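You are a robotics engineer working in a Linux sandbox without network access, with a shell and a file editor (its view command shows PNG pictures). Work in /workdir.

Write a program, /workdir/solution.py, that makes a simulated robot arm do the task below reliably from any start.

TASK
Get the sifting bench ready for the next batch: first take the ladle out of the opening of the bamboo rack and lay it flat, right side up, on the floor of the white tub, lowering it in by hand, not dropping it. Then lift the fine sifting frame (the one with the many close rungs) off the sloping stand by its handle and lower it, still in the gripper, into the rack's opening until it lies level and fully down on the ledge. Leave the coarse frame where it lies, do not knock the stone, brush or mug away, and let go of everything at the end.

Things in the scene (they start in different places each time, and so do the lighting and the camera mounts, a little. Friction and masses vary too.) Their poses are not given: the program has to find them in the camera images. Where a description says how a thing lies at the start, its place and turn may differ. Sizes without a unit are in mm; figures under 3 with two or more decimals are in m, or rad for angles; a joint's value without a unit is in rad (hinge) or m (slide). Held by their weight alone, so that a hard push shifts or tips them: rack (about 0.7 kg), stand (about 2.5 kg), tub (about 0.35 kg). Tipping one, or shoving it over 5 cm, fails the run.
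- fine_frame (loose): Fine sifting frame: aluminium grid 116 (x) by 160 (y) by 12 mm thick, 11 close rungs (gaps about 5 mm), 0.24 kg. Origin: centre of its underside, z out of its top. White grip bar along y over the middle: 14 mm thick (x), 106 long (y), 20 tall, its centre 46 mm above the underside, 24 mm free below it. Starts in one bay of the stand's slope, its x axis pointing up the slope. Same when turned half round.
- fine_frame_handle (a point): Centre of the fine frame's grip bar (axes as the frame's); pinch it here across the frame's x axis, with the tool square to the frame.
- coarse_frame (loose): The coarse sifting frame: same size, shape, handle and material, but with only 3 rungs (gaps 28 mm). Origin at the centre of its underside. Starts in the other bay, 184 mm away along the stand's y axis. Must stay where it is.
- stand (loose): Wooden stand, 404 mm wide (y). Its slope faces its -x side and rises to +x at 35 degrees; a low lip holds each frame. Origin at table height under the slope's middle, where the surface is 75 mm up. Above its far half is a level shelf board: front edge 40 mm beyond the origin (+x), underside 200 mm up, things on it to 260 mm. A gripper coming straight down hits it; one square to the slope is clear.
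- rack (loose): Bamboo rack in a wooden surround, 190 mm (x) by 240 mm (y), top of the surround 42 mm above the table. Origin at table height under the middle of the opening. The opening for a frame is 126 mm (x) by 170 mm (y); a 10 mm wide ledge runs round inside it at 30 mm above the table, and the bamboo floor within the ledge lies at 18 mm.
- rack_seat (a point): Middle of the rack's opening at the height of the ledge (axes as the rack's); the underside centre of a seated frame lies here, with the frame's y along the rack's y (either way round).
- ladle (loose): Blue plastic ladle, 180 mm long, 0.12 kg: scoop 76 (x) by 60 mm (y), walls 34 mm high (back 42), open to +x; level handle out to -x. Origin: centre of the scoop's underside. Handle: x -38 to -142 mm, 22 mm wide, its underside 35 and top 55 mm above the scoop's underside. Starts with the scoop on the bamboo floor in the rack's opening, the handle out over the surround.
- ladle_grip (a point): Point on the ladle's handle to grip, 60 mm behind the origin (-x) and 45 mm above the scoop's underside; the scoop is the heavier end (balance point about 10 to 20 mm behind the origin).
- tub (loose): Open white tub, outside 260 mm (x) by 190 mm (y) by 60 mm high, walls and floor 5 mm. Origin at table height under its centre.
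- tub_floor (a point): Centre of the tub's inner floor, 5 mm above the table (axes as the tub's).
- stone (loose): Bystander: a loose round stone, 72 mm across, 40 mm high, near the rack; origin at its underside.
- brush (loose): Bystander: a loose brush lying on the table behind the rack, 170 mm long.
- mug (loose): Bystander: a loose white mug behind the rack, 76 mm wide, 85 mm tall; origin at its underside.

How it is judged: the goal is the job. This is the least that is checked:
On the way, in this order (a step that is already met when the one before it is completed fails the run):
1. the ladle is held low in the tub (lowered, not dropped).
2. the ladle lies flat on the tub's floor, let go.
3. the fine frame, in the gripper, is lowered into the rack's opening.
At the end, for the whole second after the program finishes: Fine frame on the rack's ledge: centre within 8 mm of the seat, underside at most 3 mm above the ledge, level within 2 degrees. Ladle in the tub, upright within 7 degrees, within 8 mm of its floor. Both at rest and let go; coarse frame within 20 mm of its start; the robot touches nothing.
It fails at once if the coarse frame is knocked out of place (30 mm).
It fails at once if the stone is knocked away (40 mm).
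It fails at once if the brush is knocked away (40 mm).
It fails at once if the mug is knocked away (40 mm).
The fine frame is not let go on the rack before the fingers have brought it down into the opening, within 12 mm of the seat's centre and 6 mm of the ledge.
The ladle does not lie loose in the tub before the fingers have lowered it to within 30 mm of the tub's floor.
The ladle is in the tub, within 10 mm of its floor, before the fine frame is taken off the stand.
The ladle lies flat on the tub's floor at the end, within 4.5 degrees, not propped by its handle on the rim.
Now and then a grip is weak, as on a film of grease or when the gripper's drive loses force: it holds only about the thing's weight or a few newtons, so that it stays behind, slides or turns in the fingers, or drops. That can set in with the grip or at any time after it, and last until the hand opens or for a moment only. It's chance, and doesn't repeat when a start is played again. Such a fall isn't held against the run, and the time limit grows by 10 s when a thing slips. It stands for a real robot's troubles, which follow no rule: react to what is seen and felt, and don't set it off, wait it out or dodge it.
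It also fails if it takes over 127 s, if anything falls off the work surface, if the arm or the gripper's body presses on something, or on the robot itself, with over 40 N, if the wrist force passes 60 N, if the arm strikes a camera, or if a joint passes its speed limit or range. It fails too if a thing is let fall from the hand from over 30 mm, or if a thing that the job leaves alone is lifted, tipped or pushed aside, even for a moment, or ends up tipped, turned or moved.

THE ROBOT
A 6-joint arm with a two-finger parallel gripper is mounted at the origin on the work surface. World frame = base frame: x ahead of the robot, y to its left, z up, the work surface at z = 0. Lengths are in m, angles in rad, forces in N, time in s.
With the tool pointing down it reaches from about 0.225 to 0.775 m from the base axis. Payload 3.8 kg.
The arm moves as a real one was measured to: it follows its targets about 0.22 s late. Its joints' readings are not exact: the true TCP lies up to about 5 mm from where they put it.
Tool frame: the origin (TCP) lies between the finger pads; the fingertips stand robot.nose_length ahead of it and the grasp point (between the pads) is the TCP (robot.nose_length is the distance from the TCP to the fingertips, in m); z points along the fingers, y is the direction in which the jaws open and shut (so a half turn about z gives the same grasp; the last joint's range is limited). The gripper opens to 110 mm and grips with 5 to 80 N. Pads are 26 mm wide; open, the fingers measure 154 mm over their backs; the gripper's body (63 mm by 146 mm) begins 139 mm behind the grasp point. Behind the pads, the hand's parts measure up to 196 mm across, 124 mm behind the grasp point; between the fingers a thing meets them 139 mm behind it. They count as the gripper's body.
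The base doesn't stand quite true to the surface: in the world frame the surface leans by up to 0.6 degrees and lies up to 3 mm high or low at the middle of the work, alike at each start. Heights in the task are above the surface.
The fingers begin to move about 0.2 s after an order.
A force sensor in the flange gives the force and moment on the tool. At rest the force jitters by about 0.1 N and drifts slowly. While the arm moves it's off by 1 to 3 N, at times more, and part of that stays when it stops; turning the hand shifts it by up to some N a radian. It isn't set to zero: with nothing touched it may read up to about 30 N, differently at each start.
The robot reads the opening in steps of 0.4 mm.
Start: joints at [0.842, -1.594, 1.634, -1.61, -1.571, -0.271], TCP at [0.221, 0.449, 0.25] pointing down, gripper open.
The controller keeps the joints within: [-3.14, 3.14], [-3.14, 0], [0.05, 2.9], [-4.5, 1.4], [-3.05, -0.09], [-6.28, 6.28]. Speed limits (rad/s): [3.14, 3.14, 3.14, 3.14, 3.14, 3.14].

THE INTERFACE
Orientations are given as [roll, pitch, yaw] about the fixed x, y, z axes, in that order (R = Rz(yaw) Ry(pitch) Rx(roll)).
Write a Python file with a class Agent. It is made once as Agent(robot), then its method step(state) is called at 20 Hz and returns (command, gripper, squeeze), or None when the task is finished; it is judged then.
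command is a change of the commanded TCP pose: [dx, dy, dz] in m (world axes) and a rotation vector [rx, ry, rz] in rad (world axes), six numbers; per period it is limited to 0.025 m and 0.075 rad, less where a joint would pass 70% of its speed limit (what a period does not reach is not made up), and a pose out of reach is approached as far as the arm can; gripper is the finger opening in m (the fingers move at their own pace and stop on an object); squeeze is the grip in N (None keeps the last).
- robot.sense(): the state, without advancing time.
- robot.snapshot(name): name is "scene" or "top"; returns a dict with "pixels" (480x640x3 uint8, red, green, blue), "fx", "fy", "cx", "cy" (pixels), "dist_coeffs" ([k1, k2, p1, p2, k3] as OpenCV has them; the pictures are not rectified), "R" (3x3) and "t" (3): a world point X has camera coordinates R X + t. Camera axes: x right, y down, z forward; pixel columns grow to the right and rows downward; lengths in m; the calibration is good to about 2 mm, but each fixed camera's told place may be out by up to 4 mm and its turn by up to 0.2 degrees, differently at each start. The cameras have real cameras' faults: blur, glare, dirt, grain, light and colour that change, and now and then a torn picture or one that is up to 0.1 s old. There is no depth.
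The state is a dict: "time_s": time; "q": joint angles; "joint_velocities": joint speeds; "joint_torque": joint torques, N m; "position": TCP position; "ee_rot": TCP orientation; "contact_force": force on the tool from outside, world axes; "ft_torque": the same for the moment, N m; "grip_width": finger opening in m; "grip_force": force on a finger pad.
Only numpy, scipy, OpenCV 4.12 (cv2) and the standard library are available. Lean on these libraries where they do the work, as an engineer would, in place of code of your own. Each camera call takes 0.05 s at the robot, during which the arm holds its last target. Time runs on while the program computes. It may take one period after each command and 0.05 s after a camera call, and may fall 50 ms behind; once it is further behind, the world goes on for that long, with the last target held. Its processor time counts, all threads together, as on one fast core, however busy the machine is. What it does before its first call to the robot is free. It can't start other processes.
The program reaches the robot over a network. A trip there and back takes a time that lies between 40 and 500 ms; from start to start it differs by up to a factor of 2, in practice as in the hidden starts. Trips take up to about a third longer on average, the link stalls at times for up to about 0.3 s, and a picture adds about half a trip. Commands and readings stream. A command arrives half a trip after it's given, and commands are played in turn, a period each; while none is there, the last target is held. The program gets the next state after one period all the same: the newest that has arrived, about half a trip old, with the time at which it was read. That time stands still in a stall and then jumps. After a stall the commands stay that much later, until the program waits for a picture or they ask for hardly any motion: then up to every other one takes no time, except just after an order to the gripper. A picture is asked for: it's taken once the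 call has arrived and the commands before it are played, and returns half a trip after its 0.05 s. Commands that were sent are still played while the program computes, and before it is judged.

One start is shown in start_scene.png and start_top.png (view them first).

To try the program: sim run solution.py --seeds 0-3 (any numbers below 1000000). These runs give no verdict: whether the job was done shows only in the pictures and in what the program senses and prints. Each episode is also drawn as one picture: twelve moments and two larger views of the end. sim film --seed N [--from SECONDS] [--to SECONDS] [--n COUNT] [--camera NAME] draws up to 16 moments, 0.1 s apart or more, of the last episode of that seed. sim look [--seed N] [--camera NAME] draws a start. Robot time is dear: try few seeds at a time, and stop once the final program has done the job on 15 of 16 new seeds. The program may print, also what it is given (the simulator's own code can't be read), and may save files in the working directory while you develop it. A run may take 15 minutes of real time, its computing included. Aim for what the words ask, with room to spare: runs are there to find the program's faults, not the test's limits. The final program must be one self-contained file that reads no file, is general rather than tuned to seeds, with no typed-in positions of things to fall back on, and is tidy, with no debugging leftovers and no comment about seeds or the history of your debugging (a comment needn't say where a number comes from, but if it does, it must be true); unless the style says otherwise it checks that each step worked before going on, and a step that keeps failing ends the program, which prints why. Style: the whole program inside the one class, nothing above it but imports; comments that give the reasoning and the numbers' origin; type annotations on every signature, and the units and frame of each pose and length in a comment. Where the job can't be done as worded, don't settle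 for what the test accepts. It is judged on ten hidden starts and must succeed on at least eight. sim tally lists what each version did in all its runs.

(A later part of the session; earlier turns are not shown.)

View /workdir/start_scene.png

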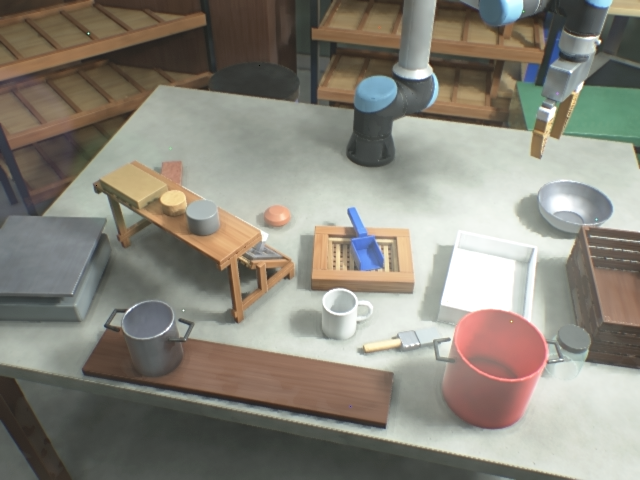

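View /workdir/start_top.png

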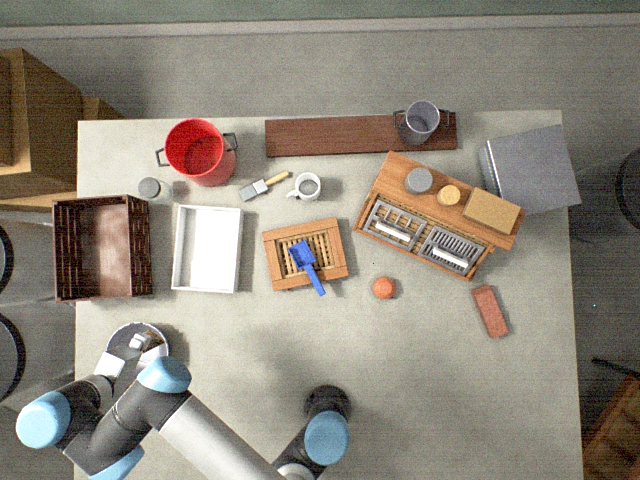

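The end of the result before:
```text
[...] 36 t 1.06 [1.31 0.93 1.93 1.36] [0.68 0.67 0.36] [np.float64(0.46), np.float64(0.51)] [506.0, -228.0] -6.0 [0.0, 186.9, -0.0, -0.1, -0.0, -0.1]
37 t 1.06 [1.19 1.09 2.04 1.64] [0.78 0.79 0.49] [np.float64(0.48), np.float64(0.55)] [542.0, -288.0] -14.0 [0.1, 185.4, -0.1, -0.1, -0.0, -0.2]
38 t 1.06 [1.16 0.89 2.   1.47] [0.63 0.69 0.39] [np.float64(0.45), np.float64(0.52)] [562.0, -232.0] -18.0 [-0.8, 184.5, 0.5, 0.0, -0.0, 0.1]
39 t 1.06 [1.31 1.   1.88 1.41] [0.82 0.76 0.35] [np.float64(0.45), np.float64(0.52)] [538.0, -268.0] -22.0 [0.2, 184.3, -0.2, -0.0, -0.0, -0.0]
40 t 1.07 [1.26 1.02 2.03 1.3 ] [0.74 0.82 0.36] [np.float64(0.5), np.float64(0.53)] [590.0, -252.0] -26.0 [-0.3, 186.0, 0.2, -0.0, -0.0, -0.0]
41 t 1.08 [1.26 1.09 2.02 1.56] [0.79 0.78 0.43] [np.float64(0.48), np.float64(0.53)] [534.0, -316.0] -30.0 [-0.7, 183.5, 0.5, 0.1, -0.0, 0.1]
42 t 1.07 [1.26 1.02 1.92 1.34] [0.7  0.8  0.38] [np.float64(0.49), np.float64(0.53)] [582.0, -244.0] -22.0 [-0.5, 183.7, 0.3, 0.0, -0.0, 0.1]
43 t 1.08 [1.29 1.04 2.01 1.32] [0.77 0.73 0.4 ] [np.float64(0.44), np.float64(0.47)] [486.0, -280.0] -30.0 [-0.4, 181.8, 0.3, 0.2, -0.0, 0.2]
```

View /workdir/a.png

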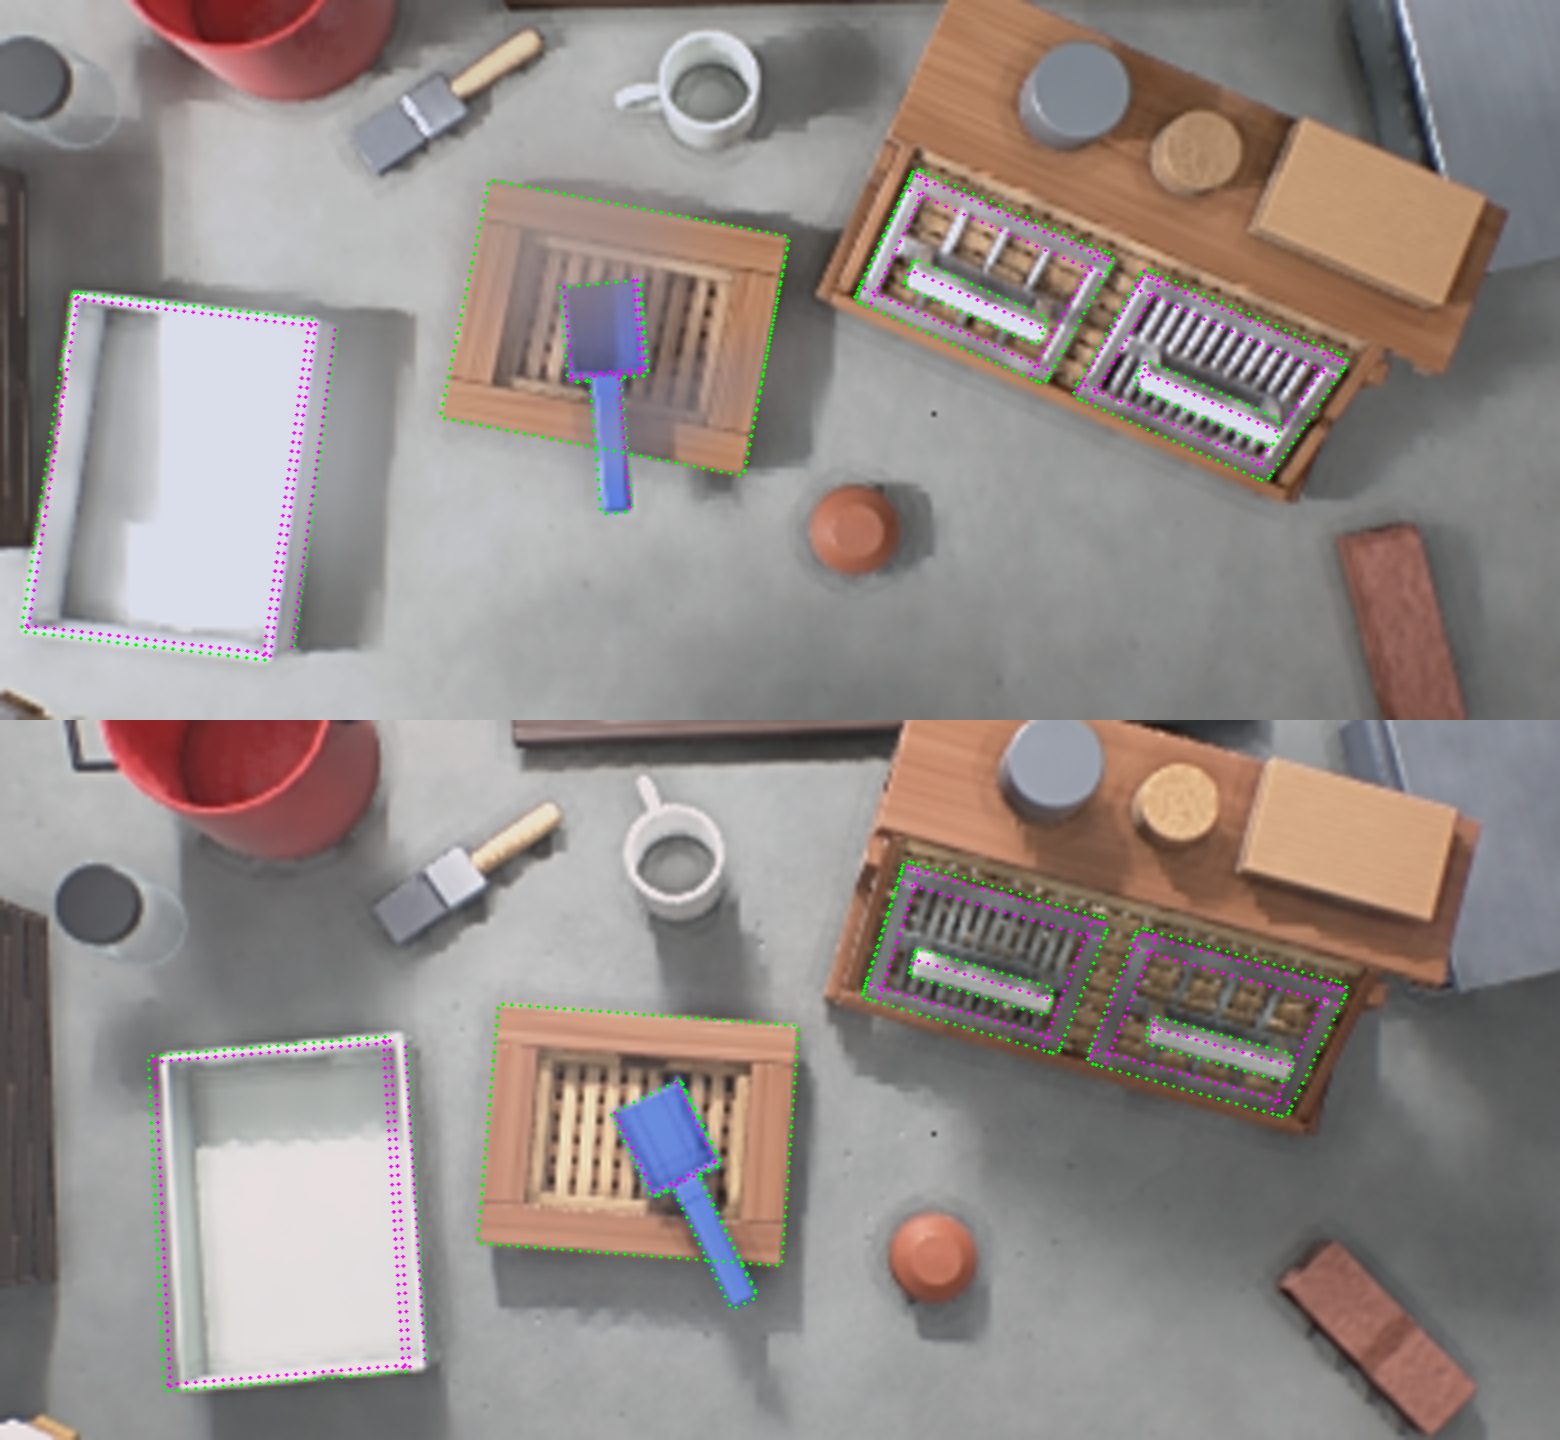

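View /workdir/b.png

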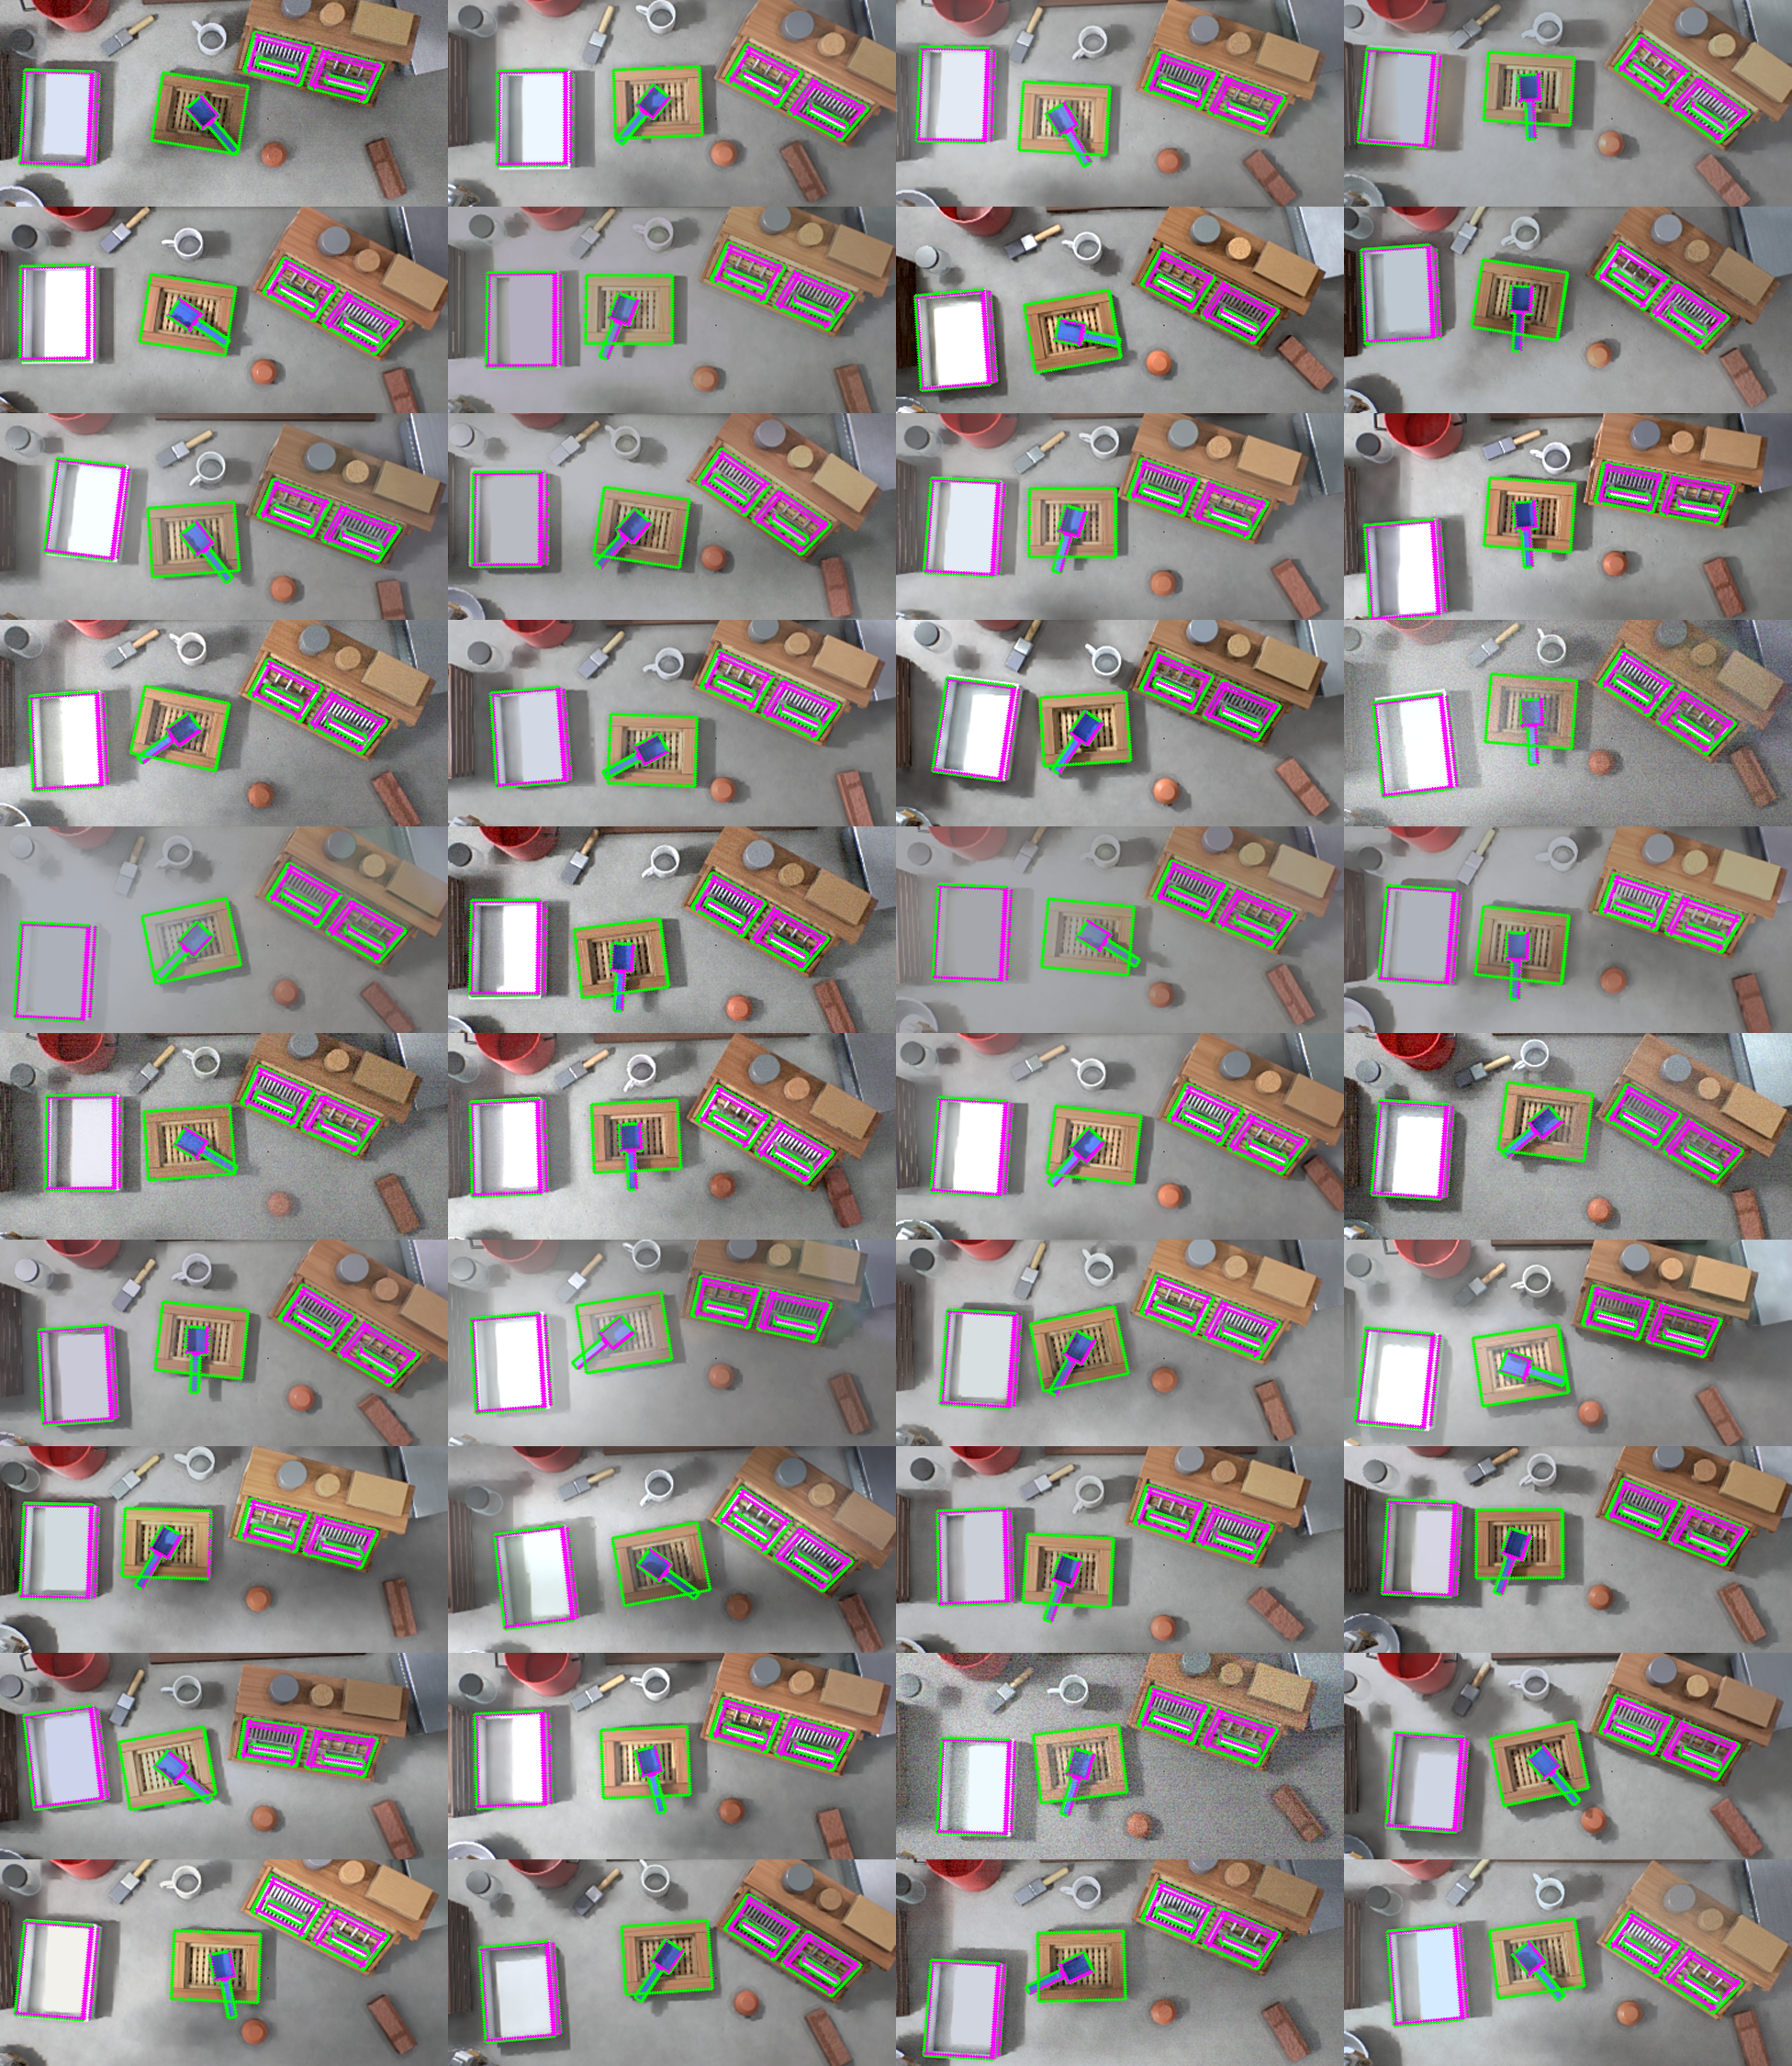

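```bash
cd /workdir; mkdir -p logs; cp vis.py explore.py; cat >> explore.py <<'E'

    def __init__(self, robot):
        cv2.setNumThreads(1)
        self.robot = robot; self.log = []; self.shots = []; self.tag = ''
        self.state = robot.sense()
        self.cmd = self._pose(self.state["position"], self.state["ee_rot"])
        self.opening, self.squeeze = 0.11, 20.0
        self.job = self._job()

    def step(self, state):
        self.state = state
        before = self.cmd
        try:
            next(self.job)
        except StopIteration:
            import pickle, os
            pickle.dump(dict(log=self.log, shots=self.shots, r=self.r), open('/workdir/logs/e%d.pkl' % int(self.r['rack'][0,3]*1e4), 'wb'))
            print(int(self.r['rack'][0,3]*1e4))
            return None
        self.log.append((self.tag, state, self.cmd, self.opening, self.squeeze))
        turn = Rotation.from_matrix(self.cmd[:3, :3] @ before[:3, :3].T).as_rotvec()
        return np.r_[self.cmd[:3, 3] - before[:3, 3], turn], self.opening, self.squeeze

    def _wait(self, s):
        for _ in range(int(s / 0.05)): yield

    def _move(self, goal, speed=0.25):
        a = self.cmd
        d = goal[:3, 3] - a[:3, 3]; w = Rotation.from_matrix(goal[:3, :3] @ a[:3, :3].T).as_rotvec()
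        n = int(max(np.linalg.norm(d) / speed, np.linalg.norm(w) / 0.8, 0.4) / 0.05) + 1
        for i in range(1, n + 1):
            s = 0.5 - 0.5 * np.cos(np.pi * i / n)
            T = np.eye(4); T[:3, :3] = Rotation.from_rotvec(s * w).as_matrix() @ a[:3, :3]; T[:3, 3] = a[:3, 3] + s * d
            self.cmd = T
            yield

    def snap(self, tag, n=1):
        yield from self._wait(0.5)
        d = {k: [self.robot.snapshot(k) for _ in range(n)] for k in ('top', 'scene')}
        self.shots.append((tag, d, self.cmd, self.robot.sense()))
        return d

    def near(self, T):
        B = T @ self._pose(rpy=(0, 0, np.pi))
        return T if T[:3, 0] @ self.cmd[:3, 0] > 0 else B

    def lower(self, dist, limit):
        yield from self._wait(1.0)
        f0 = self.state['contact_force'][2]
        for i in range(int(dist / 0.00015)):
            self.cmd = self._pose((0, 0, -0.00015)) @ self.cmd
            yield
            if self.state['contact_force'][2] - f0 > limit: break
        yield from self._wait(1.5)

    def _job(self):
        P = self._pose
        d = yield from self.snap('start', 3)
        top = self._view(d['top']); r = self.r = self.survey(top)
        up = lambda T, z: P((0, 0, z)) @ T
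        g = self.near(r['ladle'] @ P((-0.064, 0, 0.051), (np.pi, 0, 0)))
        self.opening = 0.06; self.tag = 'toladle'
        yield from self._move(up(g, 0.12))
        yield from self.snap('aboveladle')
        yield from self._move(g, 0.1)
        yield from self.snap('atladle')
        self.tag = 'close'; yield from self._wait(0.5)
        self.opening, self.squeeze = 0.0, 10
        yield from self._wait(2)
        self.squeeze = 50
        yield from self._wait(1)
        self.tag = 'lift'
        yield from self._move(up(g, 0.11), 0.1)
        yield from self.snap('lifted')
        hold = np.linalg.inv(r['ladle']) @ g
        t = r['tub'] @ P((0.052, 0, 0.005)) @ hold
        self.tag = 'totub'
        yield from self._move(up(t, 0.123))
        yield from self.snap('abovetub')
        yield from self._move(up(t, 0.012), 0.1)
        yield from self.snap('lowtub')
        self.tag = 'lower'
        yield from self.lower(0.025, 3)
        self.tag = 'open'; self.opening = 0.06
        yield from self._wait(1.2)
        yield from self._move(up(t, 0.15), 0.15)
        yield from self.snap('released')
        def wood(T):
            gx, gy = np.meshgrid(np.linspace(0.018, 0.04, 6), np.linspace(-0.06, 0.06, 60))
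            u, v = self._pixels(top['P'] @ T, np.c_[gx.ravel(), gy.ravel(), np.full(gx.size, 0.008)])
            return cv2.remap(top['maps'], u[None], v[None], cv2.INTER_LINEAR)[..., 1].mean()
        F = min((T for T, q in r['frames']), key=wood)
        g = self.near(F @ P((0, 0, 0.048), (np.pi, 0, np.pi / 2)))
        self.tag = 'toframe'
        yield from self._move(g @ P((0, 0, -0.13)))
        yield from self.snap('aboveframe')
        yield from self._move(g, 0.08)
        yield from self.snap('atframe')
        self.tag = 'close2'; yield from self._wait(0.5)
        self.opening, self.squeeze = 0.0, 5
        yield from self._wait(2.5)
        self.squeeze = 15
        yield from self._wait(1)
        self.tag = 'lift2'
        yield from self._move(g @ P((0, 0, -0.01)), 0.02)
        self.squeeze = 50
        yield from self._move(g @ P((0, 0, -0.06)), 0.08)
        hold = np.linalg.inv(F) @ g
        yaw = np.arctan2(F[1, 0], F[0, 0])
        W = P((F[0, 3], F[1, 3], 0.10), (0, 0, yaw)) @ P((-0.16, 0, 0))
        yield from self._move(W @ hold, 0.15)
        yield from self.snap('level')
        self.tag = 'torack'
        t = r['rack'] @ P((0, 0, 0.03)) @ hold
        yield from self._move(up(t, 0.06), 0.2)
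        yield from self.snap('aboverack')
        yield from self._move(up(t, 0.024), 0.08)
        yield from self.snap('hover', 2)
        self.tag = 'lower2'
        yield from self.lower(0.036, 4)
        yield from self.snap('down')
        self.tag = 'open2'; self.opening = 0.05
        yield from self._wait(1.2)
        yield from self._move(up(t, 0.15), 0.15)
        yield from self._move(P((-0.15, 0.25, 0.2)) @ t, 0.25)
        yield from self.snap('end', 2)
E
time sim run explore.py --seeds 0-2; ls pics logs
```

```text
seed 0: ran (75.97 s, 1.14 s of it while the program computed)
  peaks (forces smoothed over 0.04 s; joint_speed as a share of its limit): {'wrist_N': 26.37, 'joint_speed': 0.57}
  printed:
    5501
seed 1: ran (82.12 s, 1.13 s of it while the program computed)
  peaks (forces smoothed over 0.04 s; joint_speed as a share of its limit): {'wrist_N': 29.67, 'joint_speed': 0.55}
  printed:
    4804
seed 2: ran (74.5 s, 1.14 s of it while the program computed)
  peaks (forces smoothed over 0.04 s; joint_speed as a share of its limit): {'wrist_N': 20.0, 'joint_speed': 0.61}
  printed:
    4708
seed 0 drawn, picture: /workdir/pics/film_7_0.png
seed 1 drawn, picture: /workdir/pics/film_7_1.png
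seed 2 drawn, picture: /workdir/pics/film_7_2.png
3 run
logs:
e4708.pkl
e4804.pkl
e5501.pkl

pics:
film_7_0.png
film_7_1.png
film_7_2.png
look_1.png
look_10.png
look_11.png
look_12.png
look_13.png
look_14.png
look_15.png
look_16.png
look_17.png
look_18.png
look_19.png
look_2.png
look_20.png
look_21.png
look_22.png
look_23.png
look_24.png
look_25.png
look_26.png
look_27.png
look_28.png
look_29.png
look_3.png
look_30.png
look_31.png
look_32.png
look_33.png
look_34.png
look_35.png
look_36.png
look_37.png
look_38.png
look_39.png
look_4.png
look_40.png
look_41.png
look_5.png
look_6.png
look_7.png
look_8.png
look_9.png

real	1m12.533s
user	0m0.024s
sys	0m0.008s
```

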